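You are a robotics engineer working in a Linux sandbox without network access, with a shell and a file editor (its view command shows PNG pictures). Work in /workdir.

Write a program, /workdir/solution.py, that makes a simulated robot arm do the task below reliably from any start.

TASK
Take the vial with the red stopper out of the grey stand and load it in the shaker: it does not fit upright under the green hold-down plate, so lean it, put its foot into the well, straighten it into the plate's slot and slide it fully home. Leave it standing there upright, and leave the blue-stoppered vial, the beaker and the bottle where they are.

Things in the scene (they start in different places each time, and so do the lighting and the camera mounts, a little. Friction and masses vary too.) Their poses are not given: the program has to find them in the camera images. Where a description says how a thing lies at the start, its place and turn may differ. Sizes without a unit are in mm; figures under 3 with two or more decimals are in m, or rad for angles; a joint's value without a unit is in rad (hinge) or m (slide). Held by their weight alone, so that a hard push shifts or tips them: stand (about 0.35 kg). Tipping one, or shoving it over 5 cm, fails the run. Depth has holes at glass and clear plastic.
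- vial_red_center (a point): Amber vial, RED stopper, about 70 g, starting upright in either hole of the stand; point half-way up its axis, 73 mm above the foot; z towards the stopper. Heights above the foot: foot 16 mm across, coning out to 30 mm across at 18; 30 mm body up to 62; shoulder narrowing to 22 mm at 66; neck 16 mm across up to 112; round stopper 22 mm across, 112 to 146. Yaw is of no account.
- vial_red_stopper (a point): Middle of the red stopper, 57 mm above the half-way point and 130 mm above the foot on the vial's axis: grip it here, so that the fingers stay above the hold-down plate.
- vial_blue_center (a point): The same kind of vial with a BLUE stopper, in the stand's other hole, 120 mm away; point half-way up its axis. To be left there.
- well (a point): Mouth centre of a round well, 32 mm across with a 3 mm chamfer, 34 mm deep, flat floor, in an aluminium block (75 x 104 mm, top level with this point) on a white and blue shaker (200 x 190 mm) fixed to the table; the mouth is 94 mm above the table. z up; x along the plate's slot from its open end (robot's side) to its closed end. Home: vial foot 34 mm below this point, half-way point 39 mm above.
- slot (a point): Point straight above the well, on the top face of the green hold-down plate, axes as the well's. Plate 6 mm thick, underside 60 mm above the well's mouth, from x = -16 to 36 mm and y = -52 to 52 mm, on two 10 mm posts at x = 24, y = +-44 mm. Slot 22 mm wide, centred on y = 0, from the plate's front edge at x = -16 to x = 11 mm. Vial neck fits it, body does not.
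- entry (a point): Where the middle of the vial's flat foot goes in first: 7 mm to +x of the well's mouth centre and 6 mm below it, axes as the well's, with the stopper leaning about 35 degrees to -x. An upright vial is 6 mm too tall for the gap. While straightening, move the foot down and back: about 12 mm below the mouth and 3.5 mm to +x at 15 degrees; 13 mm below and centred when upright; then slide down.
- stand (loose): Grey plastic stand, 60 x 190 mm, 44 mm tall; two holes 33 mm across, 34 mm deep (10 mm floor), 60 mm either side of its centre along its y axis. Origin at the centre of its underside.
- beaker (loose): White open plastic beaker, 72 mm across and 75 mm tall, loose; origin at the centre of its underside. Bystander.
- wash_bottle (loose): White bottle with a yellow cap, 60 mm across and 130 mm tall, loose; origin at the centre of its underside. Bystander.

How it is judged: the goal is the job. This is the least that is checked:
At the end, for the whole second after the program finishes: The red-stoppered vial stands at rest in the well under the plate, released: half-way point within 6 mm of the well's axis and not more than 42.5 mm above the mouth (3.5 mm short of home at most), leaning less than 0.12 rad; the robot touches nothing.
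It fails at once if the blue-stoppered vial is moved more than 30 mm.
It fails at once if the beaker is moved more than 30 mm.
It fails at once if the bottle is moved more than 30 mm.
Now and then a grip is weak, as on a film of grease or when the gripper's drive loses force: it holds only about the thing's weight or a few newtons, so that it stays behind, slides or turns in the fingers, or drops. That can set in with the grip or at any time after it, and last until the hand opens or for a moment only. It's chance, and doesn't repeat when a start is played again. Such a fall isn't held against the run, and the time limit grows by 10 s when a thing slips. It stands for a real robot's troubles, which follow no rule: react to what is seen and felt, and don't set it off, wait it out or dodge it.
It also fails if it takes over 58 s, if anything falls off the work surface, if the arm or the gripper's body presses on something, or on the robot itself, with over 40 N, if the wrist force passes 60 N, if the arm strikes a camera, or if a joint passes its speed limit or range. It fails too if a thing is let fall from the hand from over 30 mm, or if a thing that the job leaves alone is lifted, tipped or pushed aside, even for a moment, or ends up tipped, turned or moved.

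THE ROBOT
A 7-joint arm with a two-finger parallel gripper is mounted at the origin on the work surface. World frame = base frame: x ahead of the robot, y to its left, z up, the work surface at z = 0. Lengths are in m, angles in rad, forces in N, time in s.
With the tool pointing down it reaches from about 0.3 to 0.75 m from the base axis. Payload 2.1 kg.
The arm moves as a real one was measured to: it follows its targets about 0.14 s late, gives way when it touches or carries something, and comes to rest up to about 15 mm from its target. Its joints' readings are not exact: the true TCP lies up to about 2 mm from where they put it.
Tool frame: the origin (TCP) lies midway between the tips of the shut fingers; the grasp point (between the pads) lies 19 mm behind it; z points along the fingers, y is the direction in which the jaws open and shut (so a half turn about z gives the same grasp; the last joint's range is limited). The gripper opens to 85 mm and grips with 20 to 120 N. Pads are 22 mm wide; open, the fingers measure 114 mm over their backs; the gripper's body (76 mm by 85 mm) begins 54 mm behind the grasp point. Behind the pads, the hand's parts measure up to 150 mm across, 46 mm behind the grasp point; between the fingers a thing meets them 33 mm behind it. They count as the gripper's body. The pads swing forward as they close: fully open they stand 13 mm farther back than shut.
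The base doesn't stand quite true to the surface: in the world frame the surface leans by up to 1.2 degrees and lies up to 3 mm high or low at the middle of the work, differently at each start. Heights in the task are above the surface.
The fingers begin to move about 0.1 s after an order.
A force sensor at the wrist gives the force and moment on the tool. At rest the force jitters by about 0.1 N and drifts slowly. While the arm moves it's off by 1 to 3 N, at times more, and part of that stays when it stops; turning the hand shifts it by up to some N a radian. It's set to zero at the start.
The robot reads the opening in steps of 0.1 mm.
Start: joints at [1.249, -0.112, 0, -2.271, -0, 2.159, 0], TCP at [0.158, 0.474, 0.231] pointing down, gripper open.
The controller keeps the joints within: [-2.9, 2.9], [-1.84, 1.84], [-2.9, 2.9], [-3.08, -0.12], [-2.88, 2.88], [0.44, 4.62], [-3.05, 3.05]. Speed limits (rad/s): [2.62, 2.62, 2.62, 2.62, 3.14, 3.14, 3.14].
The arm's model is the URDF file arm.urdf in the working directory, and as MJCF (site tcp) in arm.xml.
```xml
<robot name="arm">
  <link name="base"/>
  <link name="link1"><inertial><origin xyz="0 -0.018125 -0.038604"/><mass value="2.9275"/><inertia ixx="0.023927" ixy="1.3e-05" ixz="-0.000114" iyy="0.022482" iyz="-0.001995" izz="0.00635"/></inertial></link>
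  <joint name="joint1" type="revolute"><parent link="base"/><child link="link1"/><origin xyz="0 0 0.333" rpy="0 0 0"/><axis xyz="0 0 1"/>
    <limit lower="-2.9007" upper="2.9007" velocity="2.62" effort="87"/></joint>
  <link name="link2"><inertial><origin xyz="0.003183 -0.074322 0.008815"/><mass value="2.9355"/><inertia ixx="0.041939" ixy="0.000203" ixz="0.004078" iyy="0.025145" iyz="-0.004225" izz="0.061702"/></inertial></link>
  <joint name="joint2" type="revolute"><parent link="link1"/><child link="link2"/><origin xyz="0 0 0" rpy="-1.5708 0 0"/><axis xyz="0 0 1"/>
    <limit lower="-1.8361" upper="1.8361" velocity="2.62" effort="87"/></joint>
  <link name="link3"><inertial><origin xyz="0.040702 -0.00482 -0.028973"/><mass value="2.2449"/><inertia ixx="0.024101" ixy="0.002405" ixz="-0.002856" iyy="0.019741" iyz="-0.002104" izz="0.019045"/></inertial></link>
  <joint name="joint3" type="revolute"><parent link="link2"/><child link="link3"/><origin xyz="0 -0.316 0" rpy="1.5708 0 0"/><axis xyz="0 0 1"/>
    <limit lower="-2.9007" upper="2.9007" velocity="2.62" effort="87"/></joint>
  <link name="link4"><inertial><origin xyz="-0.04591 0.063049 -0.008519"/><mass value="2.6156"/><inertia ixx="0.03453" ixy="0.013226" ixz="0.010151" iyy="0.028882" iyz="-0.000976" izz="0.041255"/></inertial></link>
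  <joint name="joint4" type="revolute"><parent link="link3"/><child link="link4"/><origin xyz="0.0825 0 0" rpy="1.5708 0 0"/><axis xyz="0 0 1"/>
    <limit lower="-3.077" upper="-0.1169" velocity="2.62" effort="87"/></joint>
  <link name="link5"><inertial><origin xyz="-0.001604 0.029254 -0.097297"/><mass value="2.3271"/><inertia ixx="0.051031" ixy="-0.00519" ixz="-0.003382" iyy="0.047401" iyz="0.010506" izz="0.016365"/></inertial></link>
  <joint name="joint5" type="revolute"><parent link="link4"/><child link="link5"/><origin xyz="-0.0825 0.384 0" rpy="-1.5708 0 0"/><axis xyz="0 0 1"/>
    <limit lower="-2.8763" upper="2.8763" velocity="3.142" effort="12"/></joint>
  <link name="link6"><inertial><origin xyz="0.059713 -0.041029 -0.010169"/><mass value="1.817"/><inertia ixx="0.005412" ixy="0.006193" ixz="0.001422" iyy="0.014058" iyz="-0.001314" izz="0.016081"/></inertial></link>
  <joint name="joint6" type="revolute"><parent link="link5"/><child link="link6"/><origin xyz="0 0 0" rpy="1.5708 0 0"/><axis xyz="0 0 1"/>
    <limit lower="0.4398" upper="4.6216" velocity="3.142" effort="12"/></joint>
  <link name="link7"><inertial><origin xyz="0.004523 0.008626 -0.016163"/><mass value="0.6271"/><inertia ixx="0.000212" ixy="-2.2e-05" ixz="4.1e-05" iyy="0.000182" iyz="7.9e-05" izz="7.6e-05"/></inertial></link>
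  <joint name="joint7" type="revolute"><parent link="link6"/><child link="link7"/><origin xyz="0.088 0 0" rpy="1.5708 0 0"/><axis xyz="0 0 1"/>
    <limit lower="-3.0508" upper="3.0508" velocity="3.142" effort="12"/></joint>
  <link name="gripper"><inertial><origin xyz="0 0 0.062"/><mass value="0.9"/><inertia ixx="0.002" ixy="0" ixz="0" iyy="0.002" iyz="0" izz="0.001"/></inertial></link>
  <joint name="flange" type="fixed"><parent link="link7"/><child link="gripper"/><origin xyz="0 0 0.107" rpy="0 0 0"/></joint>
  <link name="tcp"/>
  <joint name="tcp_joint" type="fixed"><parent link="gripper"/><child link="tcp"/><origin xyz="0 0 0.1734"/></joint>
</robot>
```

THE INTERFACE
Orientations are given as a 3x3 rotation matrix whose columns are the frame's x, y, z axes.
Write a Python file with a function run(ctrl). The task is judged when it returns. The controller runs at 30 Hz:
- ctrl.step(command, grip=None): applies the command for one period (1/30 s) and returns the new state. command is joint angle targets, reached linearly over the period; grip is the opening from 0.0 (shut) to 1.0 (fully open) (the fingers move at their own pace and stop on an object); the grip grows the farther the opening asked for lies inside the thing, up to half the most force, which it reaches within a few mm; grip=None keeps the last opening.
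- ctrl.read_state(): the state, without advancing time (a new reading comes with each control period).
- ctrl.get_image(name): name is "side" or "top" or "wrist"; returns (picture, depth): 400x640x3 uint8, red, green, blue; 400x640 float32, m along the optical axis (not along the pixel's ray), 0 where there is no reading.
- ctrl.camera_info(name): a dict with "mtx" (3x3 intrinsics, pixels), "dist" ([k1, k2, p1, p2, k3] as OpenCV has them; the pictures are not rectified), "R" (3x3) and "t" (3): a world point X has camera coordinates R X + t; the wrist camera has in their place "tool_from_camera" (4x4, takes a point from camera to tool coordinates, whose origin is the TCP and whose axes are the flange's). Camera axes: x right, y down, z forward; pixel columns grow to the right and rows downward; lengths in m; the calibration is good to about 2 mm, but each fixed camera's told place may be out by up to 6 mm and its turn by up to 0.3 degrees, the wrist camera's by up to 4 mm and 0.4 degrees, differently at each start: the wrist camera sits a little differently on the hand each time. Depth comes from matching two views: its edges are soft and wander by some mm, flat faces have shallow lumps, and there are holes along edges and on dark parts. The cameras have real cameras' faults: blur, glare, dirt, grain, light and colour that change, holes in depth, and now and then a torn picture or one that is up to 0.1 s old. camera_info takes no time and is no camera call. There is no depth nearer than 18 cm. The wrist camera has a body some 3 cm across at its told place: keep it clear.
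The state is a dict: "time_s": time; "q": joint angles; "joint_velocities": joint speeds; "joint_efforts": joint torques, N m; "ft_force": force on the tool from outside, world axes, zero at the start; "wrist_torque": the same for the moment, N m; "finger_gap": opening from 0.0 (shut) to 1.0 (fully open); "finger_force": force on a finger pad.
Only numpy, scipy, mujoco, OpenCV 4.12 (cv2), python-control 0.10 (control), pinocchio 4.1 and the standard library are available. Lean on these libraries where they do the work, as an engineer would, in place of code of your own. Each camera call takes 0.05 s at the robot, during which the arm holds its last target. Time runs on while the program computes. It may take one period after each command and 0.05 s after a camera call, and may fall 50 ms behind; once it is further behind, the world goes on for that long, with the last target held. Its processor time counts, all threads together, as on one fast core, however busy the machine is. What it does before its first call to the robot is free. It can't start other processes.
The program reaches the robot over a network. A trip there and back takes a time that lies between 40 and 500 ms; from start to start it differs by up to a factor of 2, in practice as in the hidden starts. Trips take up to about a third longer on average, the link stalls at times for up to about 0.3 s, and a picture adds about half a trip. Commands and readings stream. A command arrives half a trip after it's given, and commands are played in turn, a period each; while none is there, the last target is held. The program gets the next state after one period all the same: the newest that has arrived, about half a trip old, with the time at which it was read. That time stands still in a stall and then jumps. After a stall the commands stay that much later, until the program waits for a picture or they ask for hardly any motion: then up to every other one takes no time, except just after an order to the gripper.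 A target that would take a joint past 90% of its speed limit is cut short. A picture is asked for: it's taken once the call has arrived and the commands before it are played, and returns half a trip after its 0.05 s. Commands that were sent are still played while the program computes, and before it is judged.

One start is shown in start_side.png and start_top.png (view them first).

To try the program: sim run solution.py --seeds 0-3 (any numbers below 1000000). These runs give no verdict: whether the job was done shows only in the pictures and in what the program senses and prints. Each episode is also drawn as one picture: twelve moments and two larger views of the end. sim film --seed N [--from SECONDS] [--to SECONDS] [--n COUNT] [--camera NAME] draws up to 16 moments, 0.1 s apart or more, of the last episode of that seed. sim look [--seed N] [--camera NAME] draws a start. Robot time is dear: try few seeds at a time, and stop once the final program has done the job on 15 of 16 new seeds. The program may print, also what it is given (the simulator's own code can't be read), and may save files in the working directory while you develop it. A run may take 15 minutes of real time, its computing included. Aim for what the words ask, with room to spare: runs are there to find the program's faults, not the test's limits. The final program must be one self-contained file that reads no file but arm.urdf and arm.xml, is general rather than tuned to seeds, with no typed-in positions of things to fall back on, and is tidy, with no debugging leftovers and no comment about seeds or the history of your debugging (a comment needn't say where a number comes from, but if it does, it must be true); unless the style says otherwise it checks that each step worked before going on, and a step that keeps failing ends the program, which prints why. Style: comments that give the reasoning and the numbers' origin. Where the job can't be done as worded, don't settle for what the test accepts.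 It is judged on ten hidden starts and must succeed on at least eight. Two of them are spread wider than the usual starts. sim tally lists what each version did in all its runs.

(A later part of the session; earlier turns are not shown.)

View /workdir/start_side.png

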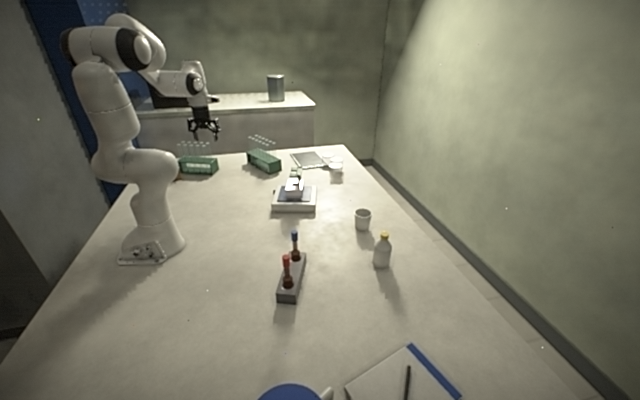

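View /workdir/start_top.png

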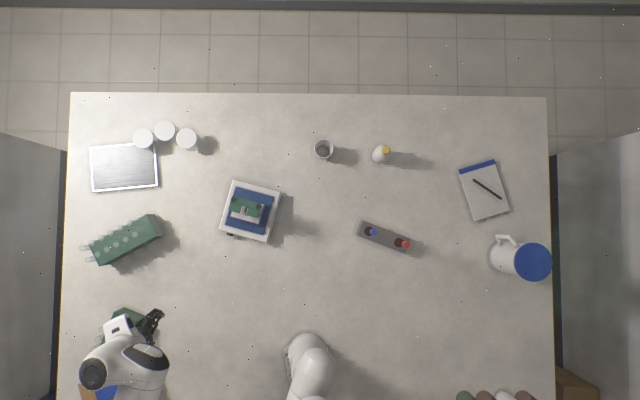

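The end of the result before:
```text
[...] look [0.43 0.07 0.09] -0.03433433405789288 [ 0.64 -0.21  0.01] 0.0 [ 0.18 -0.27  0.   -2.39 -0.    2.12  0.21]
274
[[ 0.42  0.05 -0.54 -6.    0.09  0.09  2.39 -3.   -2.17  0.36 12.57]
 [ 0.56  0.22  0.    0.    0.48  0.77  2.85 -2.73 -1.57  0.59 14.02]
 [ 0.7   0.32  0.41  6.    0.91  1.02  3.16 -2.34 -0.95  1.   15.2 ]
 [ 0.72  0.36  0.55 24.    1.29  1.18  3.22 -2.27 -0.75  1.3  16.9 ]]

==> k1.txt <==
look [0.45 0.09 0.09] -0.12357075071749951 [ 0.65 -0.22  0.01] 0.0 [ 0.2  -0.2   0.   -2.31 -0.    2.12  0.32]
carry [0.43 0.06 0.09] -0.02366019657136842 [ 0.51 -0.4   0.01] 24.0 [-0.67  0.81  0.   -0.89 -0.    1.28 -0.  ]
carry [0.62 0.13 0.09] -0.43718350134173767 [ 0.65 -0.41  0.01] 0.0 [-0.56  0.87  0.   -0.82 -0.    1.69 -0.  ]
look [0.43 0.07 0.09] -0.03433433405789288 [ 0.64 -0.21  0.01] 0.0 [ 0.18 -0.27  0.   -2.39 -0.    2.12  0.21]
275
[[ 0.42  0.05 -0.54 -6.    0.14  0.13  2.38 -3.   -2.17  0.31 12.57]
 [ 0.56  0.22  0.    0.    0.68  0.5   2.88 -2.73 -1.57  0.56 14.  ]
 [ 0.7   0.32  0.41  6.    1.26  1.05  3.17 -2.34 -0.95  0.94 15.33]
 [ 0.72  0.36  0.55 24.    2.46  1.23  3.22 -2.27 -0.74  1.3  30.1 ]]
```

```bash
cd /workdir; python - <<'E'
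s=open('src/b_arm.py').read()
s=s.replace("swivel=0.05","swivel=0.2").replace("(0.05, 0))","(0.2, 0))");open('src/b_arm.py','w').write(s)
s=open('src/d_job.py').read()
s=s.replace('''                        + np.maximum(0.33 - np.hypot(*points.T), 0).max())''','''                        + np.maximum(np.abs(np.hypot(*points.T) - 0.52) - 0.19, 0).mean())     # easy reach''')
s=s.replace('''        # The vial leans only near the shaker: there the elbow is known to have room for it.
        share = u ** 2 if outward else 1 - (1 - u) ** 2''','''        # The vial leans only near the shaker: there the elbow is known to have room for it.
        share = u ** 3 if outward else 1 - (1 - u) ** 3''')
open('src/d_job.py','w').write(s)
s=open('src/rec.py').read()
s=s.replace("            st = ctrl.step(c, g);","            g = fault(g)\n            st = ctrl.step(c, g);")
s=s.replace("    st0 = Arm._step\n","""    F = dict(n=None)
    def fault(g):
        if F['n'] is None or not FAULT: return g
        F['n'] += 1
        if FAULT[1] <= F['n'] * DT < FAULT[1] + FAULT[2]: return max(g, FAULT[3] / 85)
        return g
    if FAULT:
        m0 = getattr(Job, FAULT[0]); calls = []
        def hook(self, *a, **k):
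            calls.append(1)
            if F['n'] is None and len(calls) >= FAULT[4]: F['n'] = 0
            return m0(self, *a, **k)
        setattr(Job, FAULT[0], hook)
    st0 = Arm._step
""")
open('src/rec.py','w').write(s)
E
cat > build.sh <<'E'
cat src/a_head.py src/b_arm.py src/c_vision.py src/d_job.py > full.py; grep -v 'DBG' full.py > solution.py
mk(){ (cat full.py; echo "FAULT=$2"; cat src/rec.py) > $1.py; }
mk dev None
mk f_lift "('guarded',0.45,0.35,26,1)"
mk f_carry "('carry',1.0,0.35,26,1)"
mk f_late "('carry',2.0,0.35,26,1)"
mk f_entry "('pass_through',0.3,0.35,26,2)"
mk f_mid "('pass_through',1.2,0.35,26,2)"
mk f_soft "('carry',1.2,2.0,21.75,1)"
E
sh build.sh; python kin.py 0.2; sim run f_lift.py --seeds 12;  sim run f_carry.py --seeds 13; sim run f_entry.py --seeds 14; sim run f_soft.py --seeds 15
```

```text
look [0.45 0.09 0.09] -0.12357075071749951 [ 0.65 -0.22  0.01] 0.0 [ 0.2  -0.2   0.   -2.31 -0.    2.12  0.32]
carry [0.43 0.06 0.09] -0.02366019657136842 [ 0.51 -0.4   0.01] 24.0 [-0.67  0.81  0.   -0.89 -0.    1.28 -0.  ]
look [0.43 0.07 0.09] -0.03433433405789288 [ 0.64 -0.21  0.01] 0.0 [ 0.18 -0.27  0.   -2.39 -0.    2.12  0.21]
276
[[ 0.42  0.05 -0.54 -6.    0.05  0.05  2.36 -2.98 -2.17  0.42 12.57]
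 [ 0.56  0.22  0.    0.    0.23  0.87  2.84 -2.7  -1.57  0.73 14.  ]
 [ 0.7   0.32  0.41  6.    0.42  1.02  3.14 -2.29 -0.97  1.22 15.17]
 [ 0.72  0.36  0.55 24.    0.52  1.12  3.22 -2.27 -0.72  1.3  16.77]]
seed 12: ran (29.19 s, 0.12 s of it while the program computed)
  peaks (forces smoothed over 0.04 s; joint_speed as a share of its limit): {'wrist_N': 5.1, 'joint_speed': 0.45}
  printed:
      4.3 s  DBG stand q 0.86 [ 0.48  -0.393  0.011] [-0.009  0.02   1.   ] d [-0.916  0.144  0.001]
      8.2 s  the vial has left the fingers; going for a fresh grip
     10.7 s  DBG stand q 0.82 [ 0.479 -0.393  0.01 ] [-0.011  0.02   1.   ] d [ 5.039 -0.179  0.006]
     15.2 s  DBG held shift [0.102 0.213 0.742] foot [-0.93   1.214  0.749] q 0.99 F 58.6
     18.8 s  DBG held shift [-0.006 -0.04   0.582] foot [-0.249 -0.057  0.582] q 0.99 F 58.6
     18.8 s  DBG well change [-3.187  1.647 -0.369] q 0.99
     20.5 s  DBG held shift [-0.297  0.016  0.271] foot [-0.031 -0.002  0.271] q 0.99 F 58.6
     20.5 s  DBG well change [-0.599 -0.228 -0.049] q 0.86
     20.5 s  DBG entry foot [ 6.586  0.351 -4.45 ]
     23.2 s  DBG well change [-0.831  1.075  0.161] q 0.82
     23.2 s  DBG upright foot [  1.148  -1.329 -12.953]
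     25.9 s  DBG home foot [  0.148   0.772 -36.296]
     27.8 s  DBG well change [ 0.256 -1.305  0.108] q 0.74
     27.8 s  stopper +0.1 mm from its height at home, 1.4 mm off the well's axis
     27.8 s  DBG level -1.5 1.2 0.7
     27.8 s  done: the vial stands home in the well
    data/run_217908856.pkl
seed 12 drawn, picture: /workdir/pics/film_16_12.png
1 run
seed 13: ran (60.29 s, 1.19 s of it while the program computed)
  peaks (forces smoothed over 0.04 s; joint_speed as a share of its limit): {'wrist_N': 7.52, 'joint_speed': 0.41}
  printed:
      4.0 s  DBG stand q 0.92 [ 0.563 -0.328  0.006] [ 0.016 -0.006  1.   ] d [-0.793  0.069  0.005]
      7.7 s  DBG held shift [0.508 0.303 0.286] foot [0.426 0.75  0.286] q 0.98 F 58.7
     10.2 s  the vial fell on the way; going for a fresh grip
     13.8 s  DBG loose q 0.96 [ 0.518 -0.073  0.016] [-0.027  0.999 -0.04 ] d [ 0.595  0.096 -0.367]
     15.0 s  DBG loose q 0.99 [ 0.518 -0.071  0.016] [-0.03   0.999 -0.042] d [ 0.18  -0.168  0.368]
     20.9 s  the vial has left the fingers; going for a fresh grip
     24.9 s  DBG loose q 0.98 [ 0.516 -0.069  0.016] [-0.037  0.998 -0.042] d [ 0.08  -0.28   0.488]
     25.8 s  DBG loose q 0.97 [ 0.516 -0.069  0.015] [-0.036  0.999 -0.04 ] d [ 0.047 -0.053  0.566]
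     34.9 s  DBG held shift [-1.386 -1.592 -0.82 ] foot [-3.584 -2.234 -0.8  ] q 0.96 F 59.6
     36.5 s  DBG held shift [-0.853  0.074 -0.566] foot [ 1.398 -0.155 -0.546] q 0.95 F 59.6
     37.9 s  the fallen vial stands in the stand again; going for a fresh grip
     42.8 s  DBG stand q 0.93 [ 0.562 -0.33   0.006] [ 0.012 -0.006  1.   ] d [-0.848 -0.118  0.   ]
     46.7 s  DBG held shift [0.167 0.256 0.902] foot [-0.14   0.534  0.903] q 0.98 F 58.8
     49.9 s  DBG held shift [-0.057 -0.049  0.73 ] foot [-0.367 -0.018  0.73 ] q 1.00 F 58.7
     49.9 s  DBG well change [-2.606  2.68   0.353] q 0.97
     51.5 s  DBG held shift [-0.362  0.043  0.603] foot [-0.161  0.021  0.603] q 1.00 F 58.7
     51.5 s  DBG well change [-0.017  0.213  0.09 ] q 0.94
     51.5 s  DBG entry foot [ 5.218 -0.252 -3.388]
     54.2 s  DBG well change [-0.256 -0.219 -0.005] q 0.68
     54.2 s  DBG upright foot [  0.512  -0.057 -12.671]
     57.0 s  DBG home foot [  0.935   1.616 -33.892]
     58.9 s  DBG well change [0.202 0.404 0.149] q 0.82
     58.9 s  stopper -0.0 mm from its height at home, 1.3 mm off the well's axis
     58.9 s  DBG level 0.3 1.1 0.6
     58.9 s  done: the vial stands home in the well
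    data/run_218006276.pkl
seed 13 drawn, picture: /workdir/pics/film_17_13.png
1 run
seed 14: ran (23.62 s, 0.54 s of it while the program computed)
  peaks (forces smoothed over 0.04 s; joint_speed as a share of its limit): {'wrist_N': 2.89, 'joint_speed': 0.47}
  printed:
      4.2 s  DBG stand q 0.87 [ 0.466 -0.402  0.01 ] [-0.005  0.015  1.   ] d [-0.914  0.062 -0.007]
      7.9 s  DBG held shift [ 0.486  0.669 -0.234] foot [ 0.223  0.877 -0.234] q 0.98 F 58.6
     11.3 s  DBG held shift [ 0.405 -0.033 -0.488] foot [ 0.01  -0.112 -0.487] q 0.99 F 58.6
     11.3 s  DBG well change [-3.095  2.453 -0.686] q 0.87
     13.1 s  DBG held shift [ 0.04  -0.069 -0.326] foot [ 0.128 -0.052 -0.326] q 0.96 F 58.6
     13.1 s  DBG well change [-0.617  0.174 -0.026] q 0.94
     13.1 s  DBG entry foot [ 7.395 -0.408 -5.197]
     14.4 s  the vial has left the fingers; going for a fresh grip
     21.3 s  DBG loose q 0.97 [0.377 0.211 0.012] [-0.956 -0.289 -0.047] d [ 0.262 -0.024 -0.285]
     22.2 s  DBG loose q 0.96 [0.377 0.211 0.011] [-0.956 -0.289 -0.044] d [ 0.176  0.237 -0.278]
    Stopped: the vial lies where the hand cannot get at it.
    data/run_218047334.pkl
seed 14 drawn, picture: /workdir/pics/film_18_14.png
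1 run
seed 15: ran (21.36 s, 0.64 s of it while the program computed)
  peaks (forces smoothed over 0.04 s; joint_speed as a share of its limit): {'wrist_N': 2.47, 'joint_speed': 0.43}
  printed:
      4.0 s  DBG stand q 0.88 [ 0.457 -0.263  0.003] [-0.01  0.    1.  ] d [-0.959  0.024 -0.014]
      7.9 s  DBG held shift [-0.189  0.103 -0.793] foot [-1.205  0.483 -0.788] q 0.99 F 58.6
     10.8 s  DBG held shift [ 0.288 -0.184 -0.492] foot [-1.042 -0.674 -0.484] q 0.99 F 3.2
     10.8 s  DBG well change [-5.422  4.37  -1.607] q 0.93
     12.7 s  DBG held shift [-0.     0.009 -0.59 ] foot [ 0.421 -0.13  -0.59 ] q 0.98 F 59.0
     12.7 s  DBG well change [-0.712  0.508 -0.1  ] q 0.95
     12.7 s  DBG entry foot [ 7.047 -0.191 -4.526]
     15.3 s  DBG well change [-1.677  3.758 -0.247] q 0.83
     15.3 s  DBG upright foot [  1.844  -3.142 -12.428]
     18.1 s  DBG home foot [  1.298   0.181 -35.765]
     19.9 s  DBG well change [ 0.658 -0.773  0.004] q 0.87
     19.9 s  stopper -0.3 mm from its height at home, 2.1 mm off the well's axis
     19.9 s  DBG level -2.1 2.1 0.0
     19.9 s  done: the vial stands home in the well
    data/run_218086051.pkl
seed 15 drawn, picture: /workdir/pics/film_19_15.png
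1 run
```

```bash
cd /workdir; python t2.py; python show.py 218006276 4:13; sim film --seed 13 --from 16 --to 22 --n 8 --camera wrist
```

View /workdir/m.png

View /workdir/pics/film_18_14.png

View /workdir/j.png

```text
data/run_217059675.pkl [array([-2.7, -1.7,  0.4]), array([-2.6, -1.7,  0.6])]
data/run_217189046.pkl [array([-0.7,  1.1,  1.3]), array([-0.7,  1.1,  1.4])]
data/run_217189923.pkl [array([-3.9,  1.6, -0.6]), array([-3.9,  1.6, -0.5])]
data/run_217190617.pkl [None, array([-0.7,  1.1, -4.1])]
data/run_217192422.pkl [array([ 1.2,  2. , -3.5]), None]
data/run_217224128.pkl [array([-1.2,  2.2,  2.6]), array([-1.1,  2.2,  2.7])]
data/run_217224415.pkl [array([-1.4, -0.1,  0.2]), array([-1.2,  0. ,  0.6])]
data/run_217578456.pkl [None, array([-1.2,  2.6,  0.3])]
data/run_217579441.pkl [array([-3.4, -1.5, -2. ]), array([-3.4, -1.5, -1.9])]
data/run_217580079.pkl [array([-4. ,  2.2, -1.3]), None]
data/run_217580306.pkl [array([-2. , -0.3,  0.4]), array([-2. , -0.3,  0.5])]
data/run_217908856.pkl [None, array([0.2, 0.7, 1.9])]
data/run_218006276.pkl [array([-1.2,  3. ,  1.2]), array([-1.2,  3. ,  1.2])]
data/run_218047334.pkl [array([-2.7,  1.9,  0.6]), array([-2.7,  1.9,  0.7])]
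data/run_218086051.pkl [None, array([-0.4, -2.5,  2.1])]
picture: /workdir/pics/part_0_13.png
```

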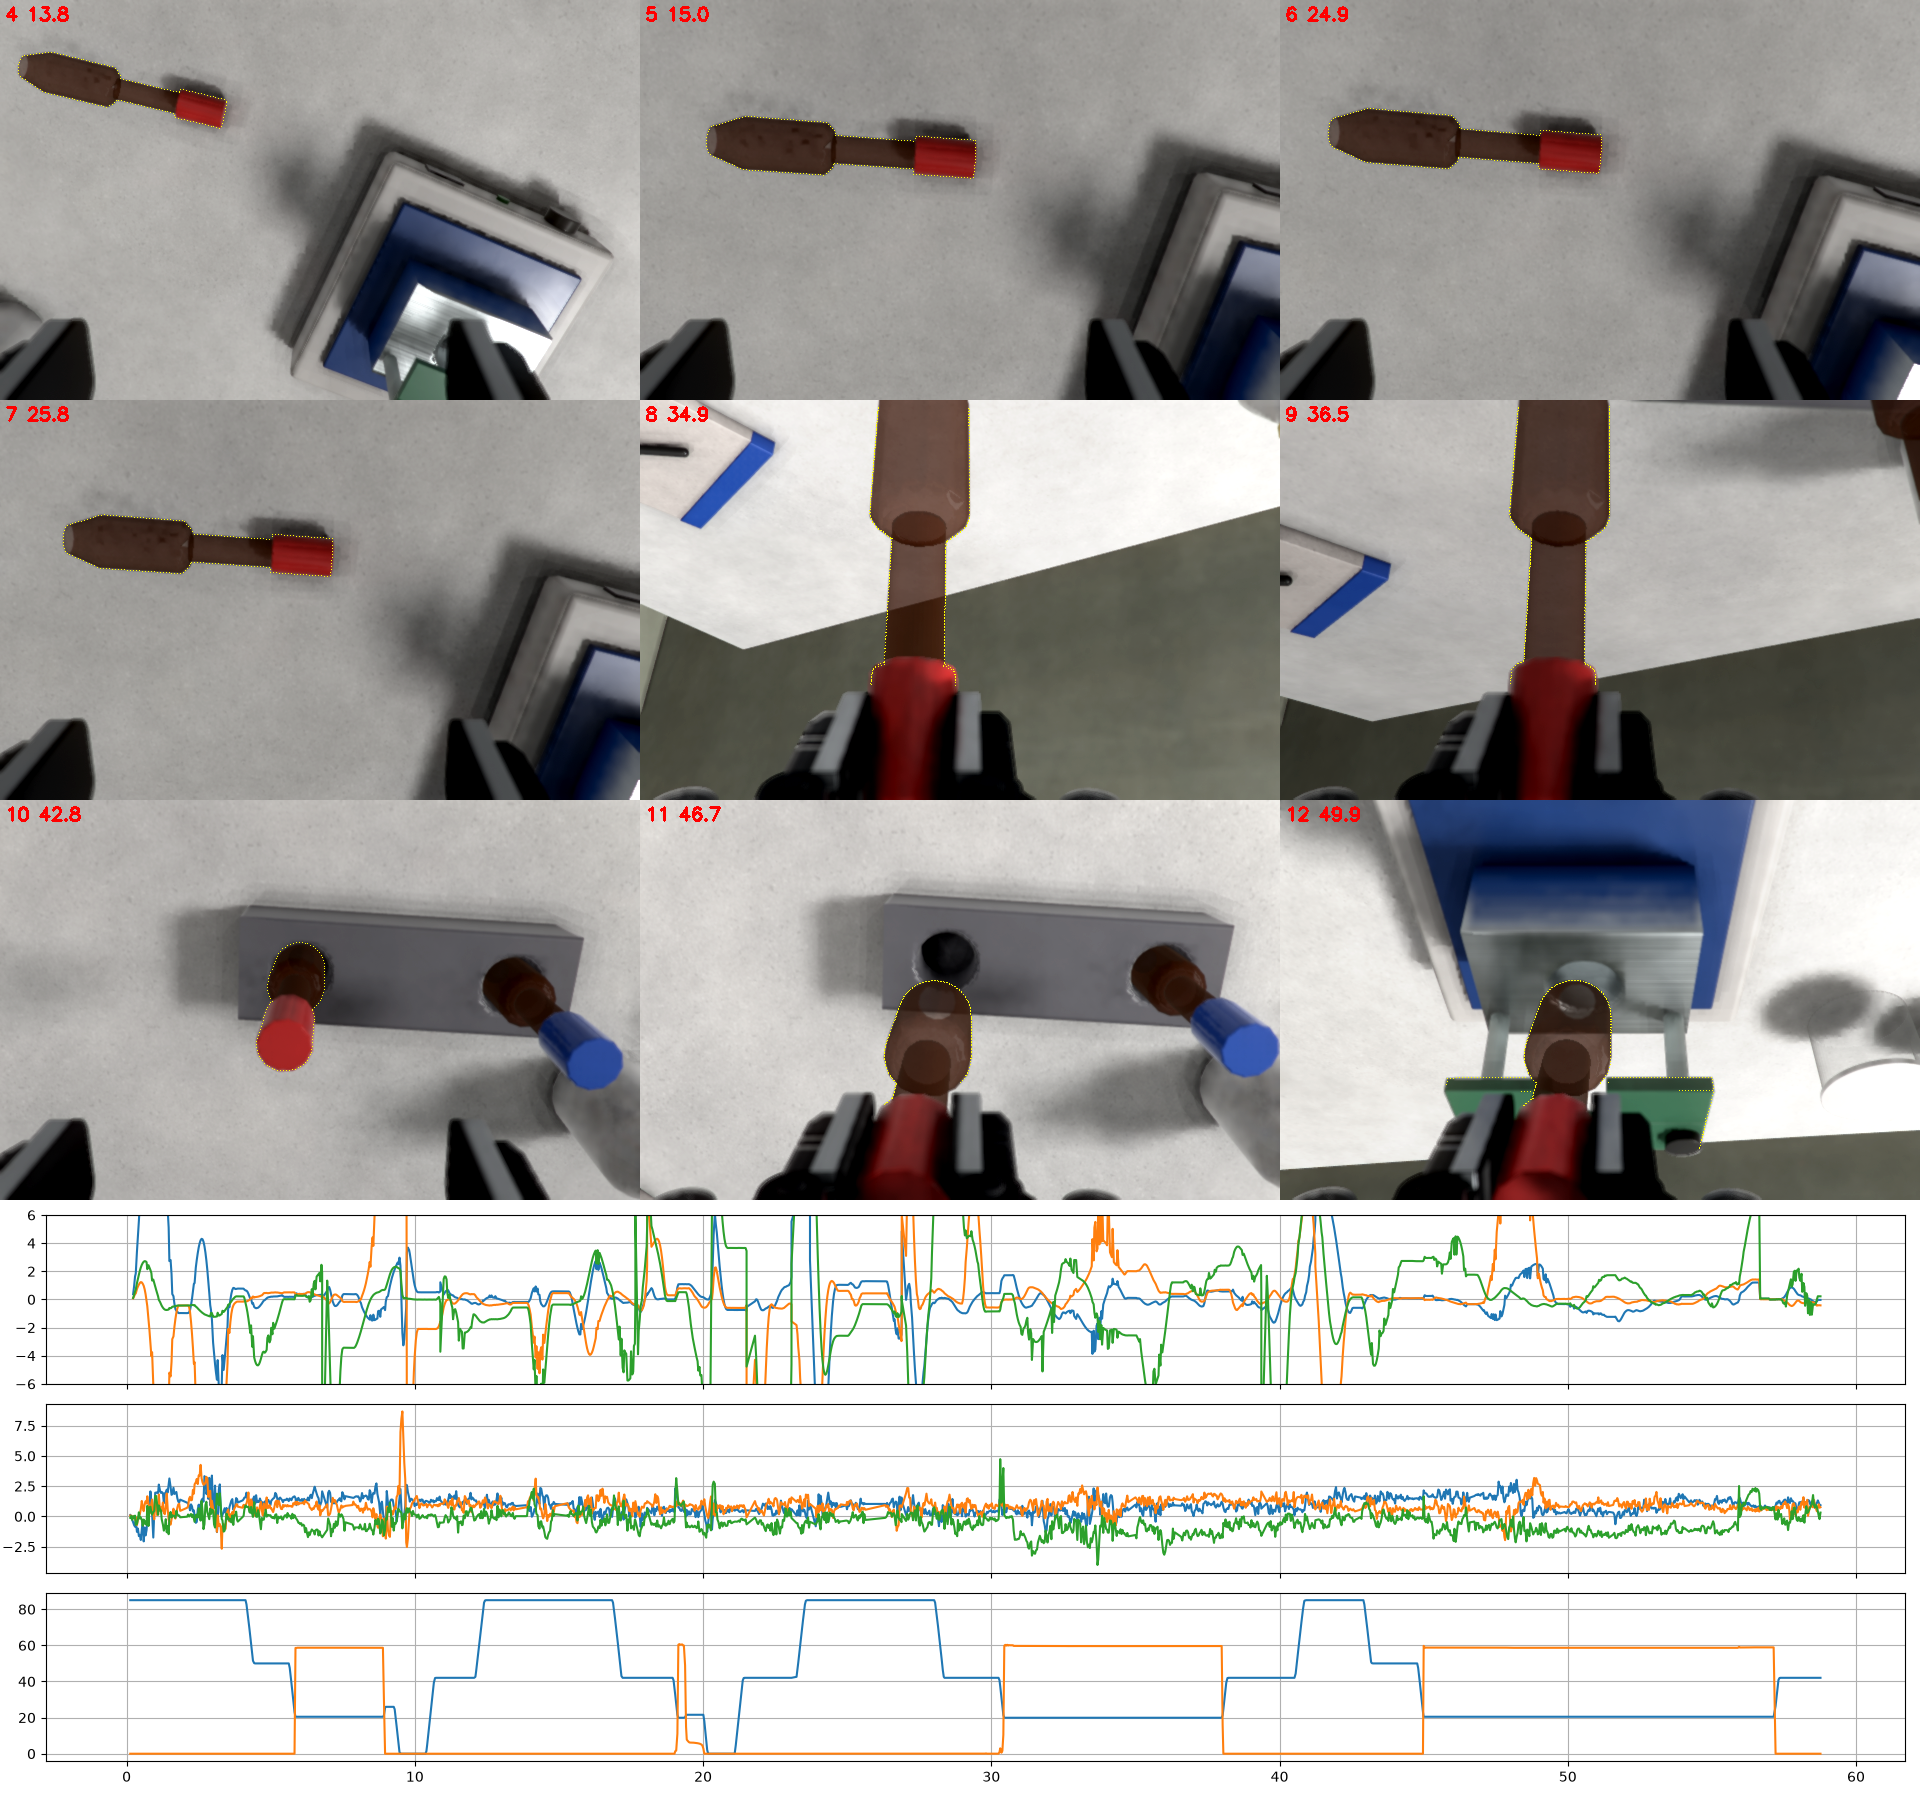

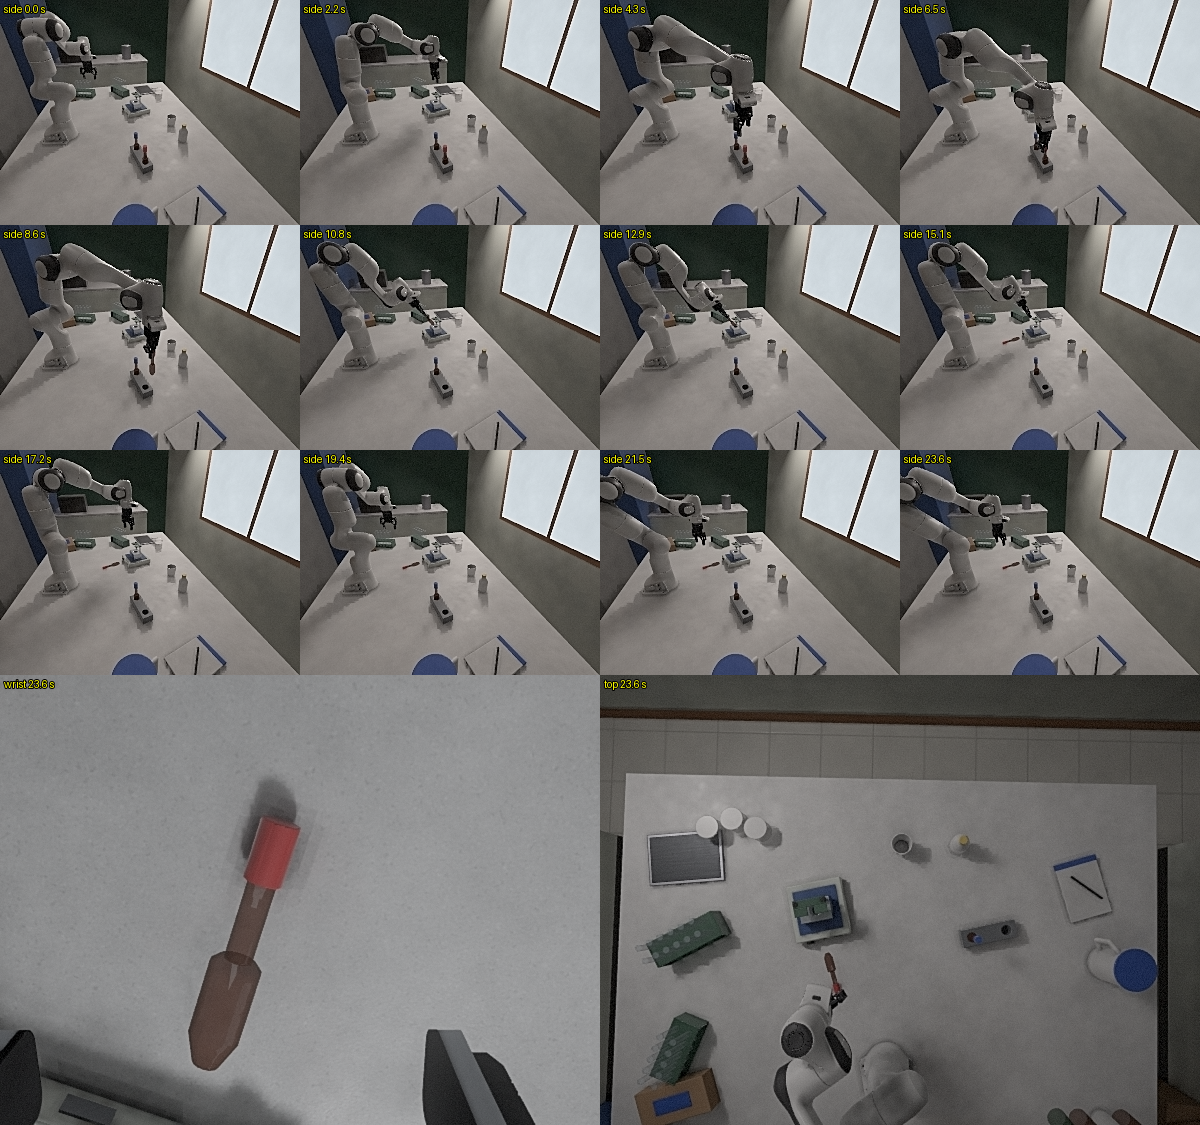

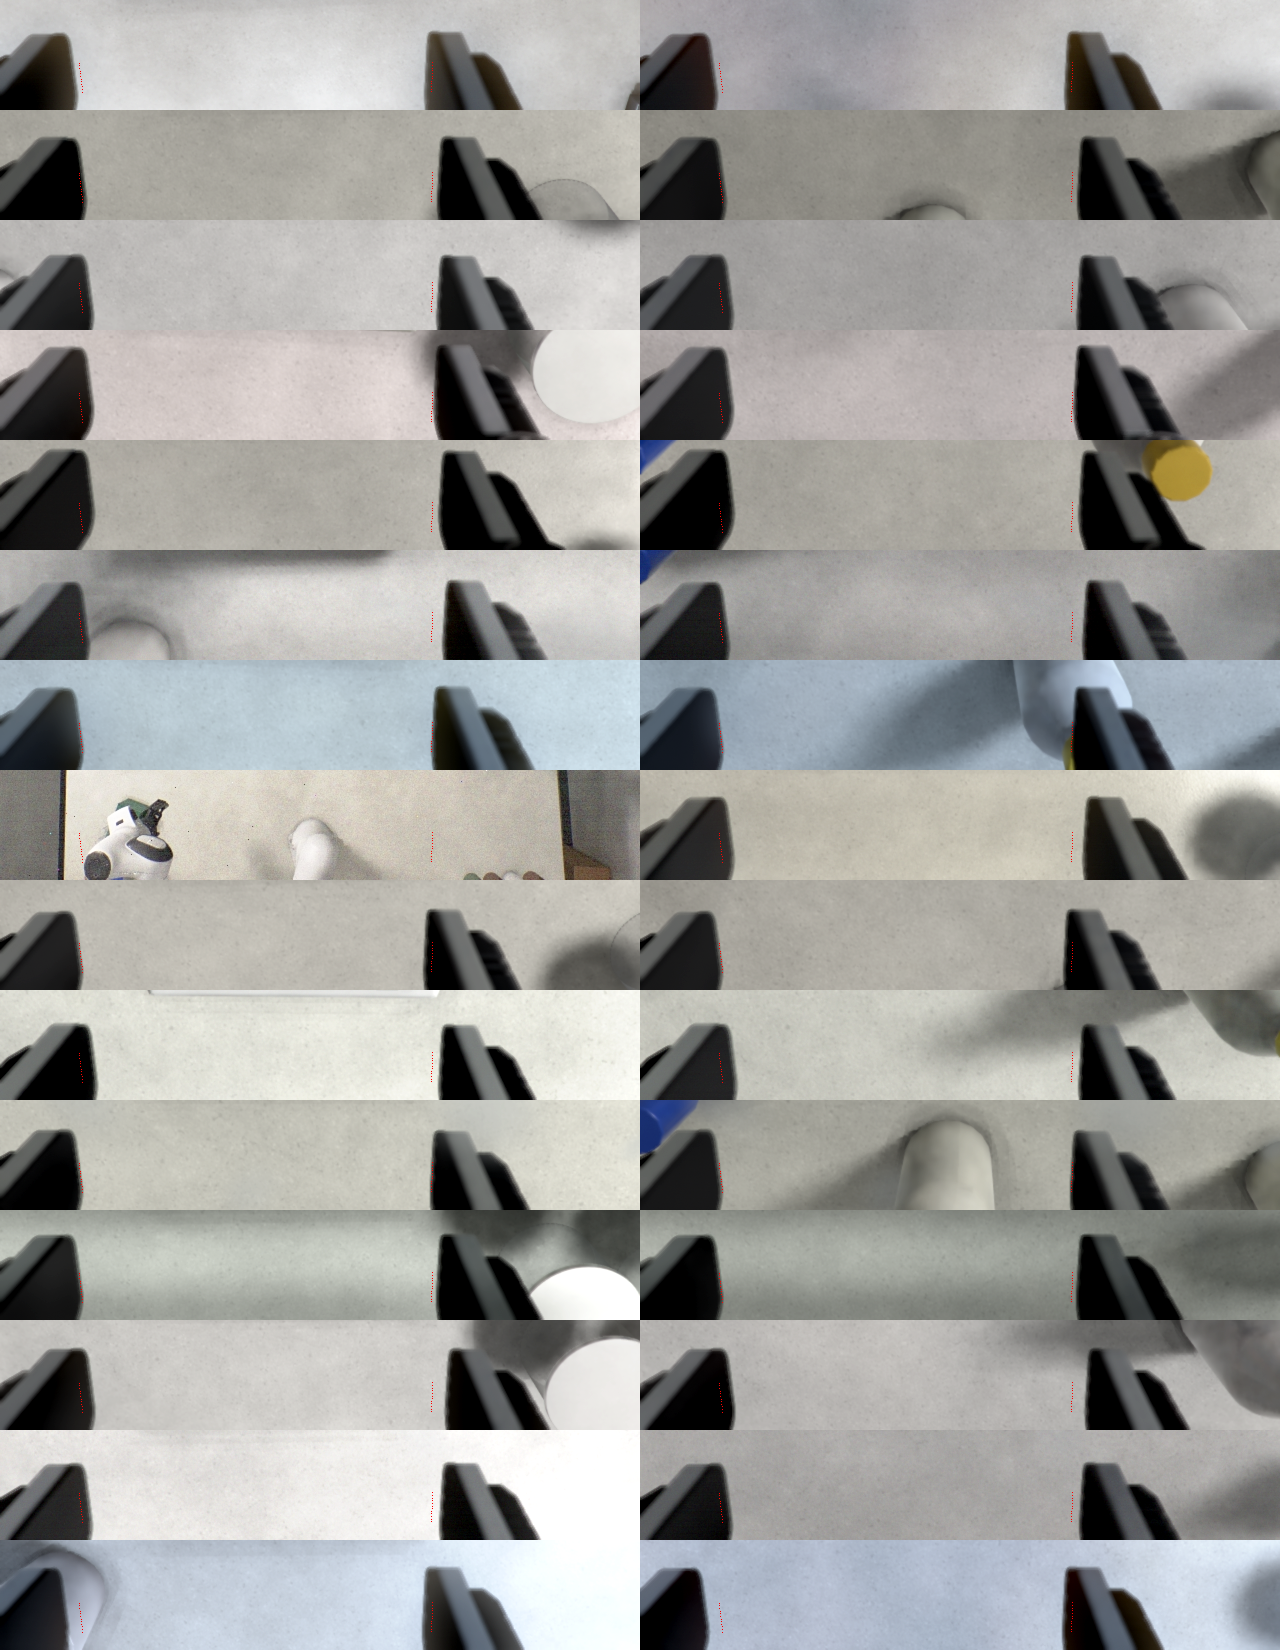

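```bash
cd /workdir; cat > grab.py <<'E'
import pickle,time
def run(c):
    o={'info':{'top':c.camera_info('top')},'pics':[('top',c.get_image('top'),None)]}
    pickle.dump(o,open(f'data/top_{int(time.time()*1e6)%10**12}.pkl','wb'))
E
sim run grab.py --seeds 100-119 | grep -c ran; cat > t3.py <<'E'
import pickle,glob
from solution import *
np.set_printoptions(precision=3,suppress=True,linewidth=160)
ims=[]
for f in sorted(glob.glob('data/run_*')+glob.glob('data/top_*')):
    o=pickle.load(open(f,'rb'));I=o['info']['top'];v=View(*o['pics'][0][1],I,inv(pose(I['t'],I['R'])));tb=Table(v.whole_cloud(6))
    W=spot_shaker(v,tb);S=spot_stoppers(v,tb)
    mis=sorted(round(plate_from_blob(v,p,tb)[1]+height_misfit(v,p,tb,.16),2) for p in green_patches(v,60))[:5]
    pk=lambda n,p:round(float(cv2.blur(v.colour(n),(3,3))[tuple(v.project(p)[0].round().astype(int)[::-1])]),2)
    print(f[5:],None if W is None else (W[:2,3],round(np.degrees(np.arctan2(W[1,0],W[0,0]))),pk('green',apply(W,[.024,0,.066]))),np.array(mis),S and (S[0][:2],round(np.linalg.norm(S[0]-S[1])*1e3),pk('red',S[0]),pk('blue',S[1])))
    if W is None or not S: ims.append(cv2.resize(np.hstack([o['pics'][0][1][0][110:290,170:450,::-1]]+[cv2.cvtColor(np.clip(v.colour(c)*900+60,0,255).astype('u1')[110:290,170:450],8) for c in('green','red')]),None,fx=2,fy=2,interpolation=0))
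if ims: cv2.imwrite('m.png',np.vstack(ims))
E
python t3.py
```

View /workdir/m.png

```text
20
run_217059675.pkl (array([0.485, 0.279]), 13, 0.05) [0.16 0.33 3.42 3.83 4.43] (array([ 0.431, -0.18 ]), 120, 0.25, 0.14)
run_217189046.pkl (array([0.581, 0.247]), 1, 0.04) [0.25] (array([ 0.566, -0.222]), 120, 0.25, 0.18)
run_217189923.pkl (array([0.655, 0.199]), -13, 0.06) [0.12 0.35 2.55 3.   3.61] (array([ 0.486, -0.26 ]), 120, 0.24, 0.16)
run_217190617.pkl (array([0.643, 0.29 ]), -11, 0.04) [0.04 0.58] (array([ 0.477, -0.368]), 120, 0.25, 0.17)
run_217192422.pkl (array([0.484, 0.222]), -7, 0.04) [0.23 3.44 4.17] (array([ 0.585, -0.304]), 119, 0.24, 0.18)
run_217224128.pkl (array([0.538, 0.14 ]), -4, 0.05) [0.18 0.4  2.97 4.33] (array([ 0.49 , -0.178]), 121, 0.22, 0.16)
run_217224415.pkl (array([0.526, 0.113]), -6, 0.04) [0.21] (array([ 0.549, -0.253]), 121, 0.29, 0.19)
run_217578456.pkl None [3.58] (array([ 0.65 , -0.222]), 119, 0.21, 0.17)
run_217579441.pkl (array([0.559, 0.233]), -13, 0.03) [0.29 1.31 4.42] (array([ 0.486, -0.29 ]), 119, 0.24, 0.18)
run_217580079.pkl (array([0.486, 0.083]), -16, 0.03) [ 0.32  3.7  12.7  13.17 16.25] (array([ 0.555, -0.333]), 121, 0.18, 0.15)
run_217580306.pkl (array([0.501, 0.158]), 10, 0.03) [ 0.26 10.28 10.78 11.08 11.27] (array([ 0.587, -0.199]), 122, 0.27, 0.18)
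run_217908856.pkl (array([0.597, 0.313]), -12, 0.04) [0.21 3.43 4.35] (array([ 0.481, -0.383]), 119, 0.26, 0.19)
run_218006276.pkl (array([0.624, 0.285]), -9, 0.03) [ 0.34  2.87  4.19 22.78] (array([ 0.572, -0.322]), 118, 0.24, 0.17)
run_218047334.pkl (array([0.521, 0.247]), 12, 0.04) [0.25 3.2  3.9 ] (array([ 0.467, -0.392]), 120, 0.27, 0.18)
run_218086051.pkl (array([0.633, 0.126]), -16, 0.03) [0.24 3.57 4.35] (array([ 0.458, -0.259]), 120, 0.25, 0.18)
top_218185721367.pkl (array([0.524, 0.099]), 12, 0.05) [0.13 0.73 1.02 3.47 3.76] (array([ 0.438, -0.443]), 120, 0.24, 0.18)
top_218185794266.pkl (array([0.607, 0.169]), 1, 0.04) [0.35] (array([ 0.589, -0.187]), 119, 0.27, 0.2)
top_218185980031.pkl (array([0.507, 0.132]), -15, 0.05) [0.12 0.45 1.51 2.89 3.07] (array([ 0.529, -0.259]), 118, 0.25, 0.18)
top_218186037719.pkl (array([0.456, 0.148]), -7, 0.04) [ 0.28  1.66 12.79 33.94 37.74] (array([ 0.558, -0.298]), 120, 0.23, 0.16)
top_218192404744.pkl (array([0.638, 0.281]), 0, 0.03) [ 0.21 37.35] (array([ 0.49 , -0.281]), 119, 0.25, 0.16)
top_218192466331.pkl None [ 2.78  3.52 38.82] (array([ 0.473, -0.243]), 120, 0.26, 0.2)
top_218192555968.pkl (array([0.665, 0.181]), -18, 0.05) [ 0.07  0.46  2.7  13.09 13.12] (array([ 0.537, -0.072]), 120, 0.23, 0.18)
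top_218194132791.pkl (array([0.58 , 0.087]), 8, 0.05) [0.12 0.43 1.37 4.23] (array([ 0.477, -0.207]), 119, 0.23, 0.17)
top_218200349148.pkl (array([0.579, 0.196]), -6, 0.03) [0.21 3.43 3.87] (array([ 0.616, -0.261]), 119, 0.26, 0.19)
top_218200593711.pkl None [37.76] (array([ 0.53 , -0.389]), 120, 0.25, 0.18)
top_218201670017.pkl (array([0.492, 0.259]), 0, 0.03) [0.35] (array([ 0.6  , -0.175]), 119, 0.23, 0.19)
top_218201944457.pkl (array([0.476, 0.199]), 6, 0.04) [0.21 0.57 1.52 3.33] (array([ 0.454, -0.238]), 120, 0.26, 0.19)
top_218207275607.pkl (array([0.47 , 0.216]), 3, 0.04) [ 0.32  3.23  3.52 13.62 22.3 ] (array([ 0.539, -0.12 ]), 118, 0.28, 0.18)
top_218207354558.pkl (array([0.522, 0.121]), -18, 0.05) [0.19 0.44 2.54] (array([ 0.498, -0.245]), 120, 0.24, 0.16)
top_218209694514.pkl None [14.62 22.34] (array([ 0.486, -0.295]), 119, 0.21, 0.17)
top_218209743991.pkl (array([0.498, 0.182]), 6, 0.04) [0.19 2.86 4.23] (array([ 0.457, -0.205]), 119, 0.26, 0.18)
top_218213771624.pkl None [1.64 3.4 ] (array([ 0.533, -0.316]), 118, 0.1, 0.13)
top_218214972853.pkl (array([0.664, 0.035]), -1, 0.06) [0.18 0.3  3.09 3.76] (array([ 0.613, -0.22 ]), 118, 0.24, 0.18)
top_218215860208.pkl None [1.07] (array([ 0.579, -0.384]), 118, 0.26, 0.16)
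top_218215936201.pkl (array([0.55 , 0.247]), -12, 0.04) [0.28 2.56 2.88 3.47] (array([ 0.683, -0.143]), 119, 0.27, 0.18)
```

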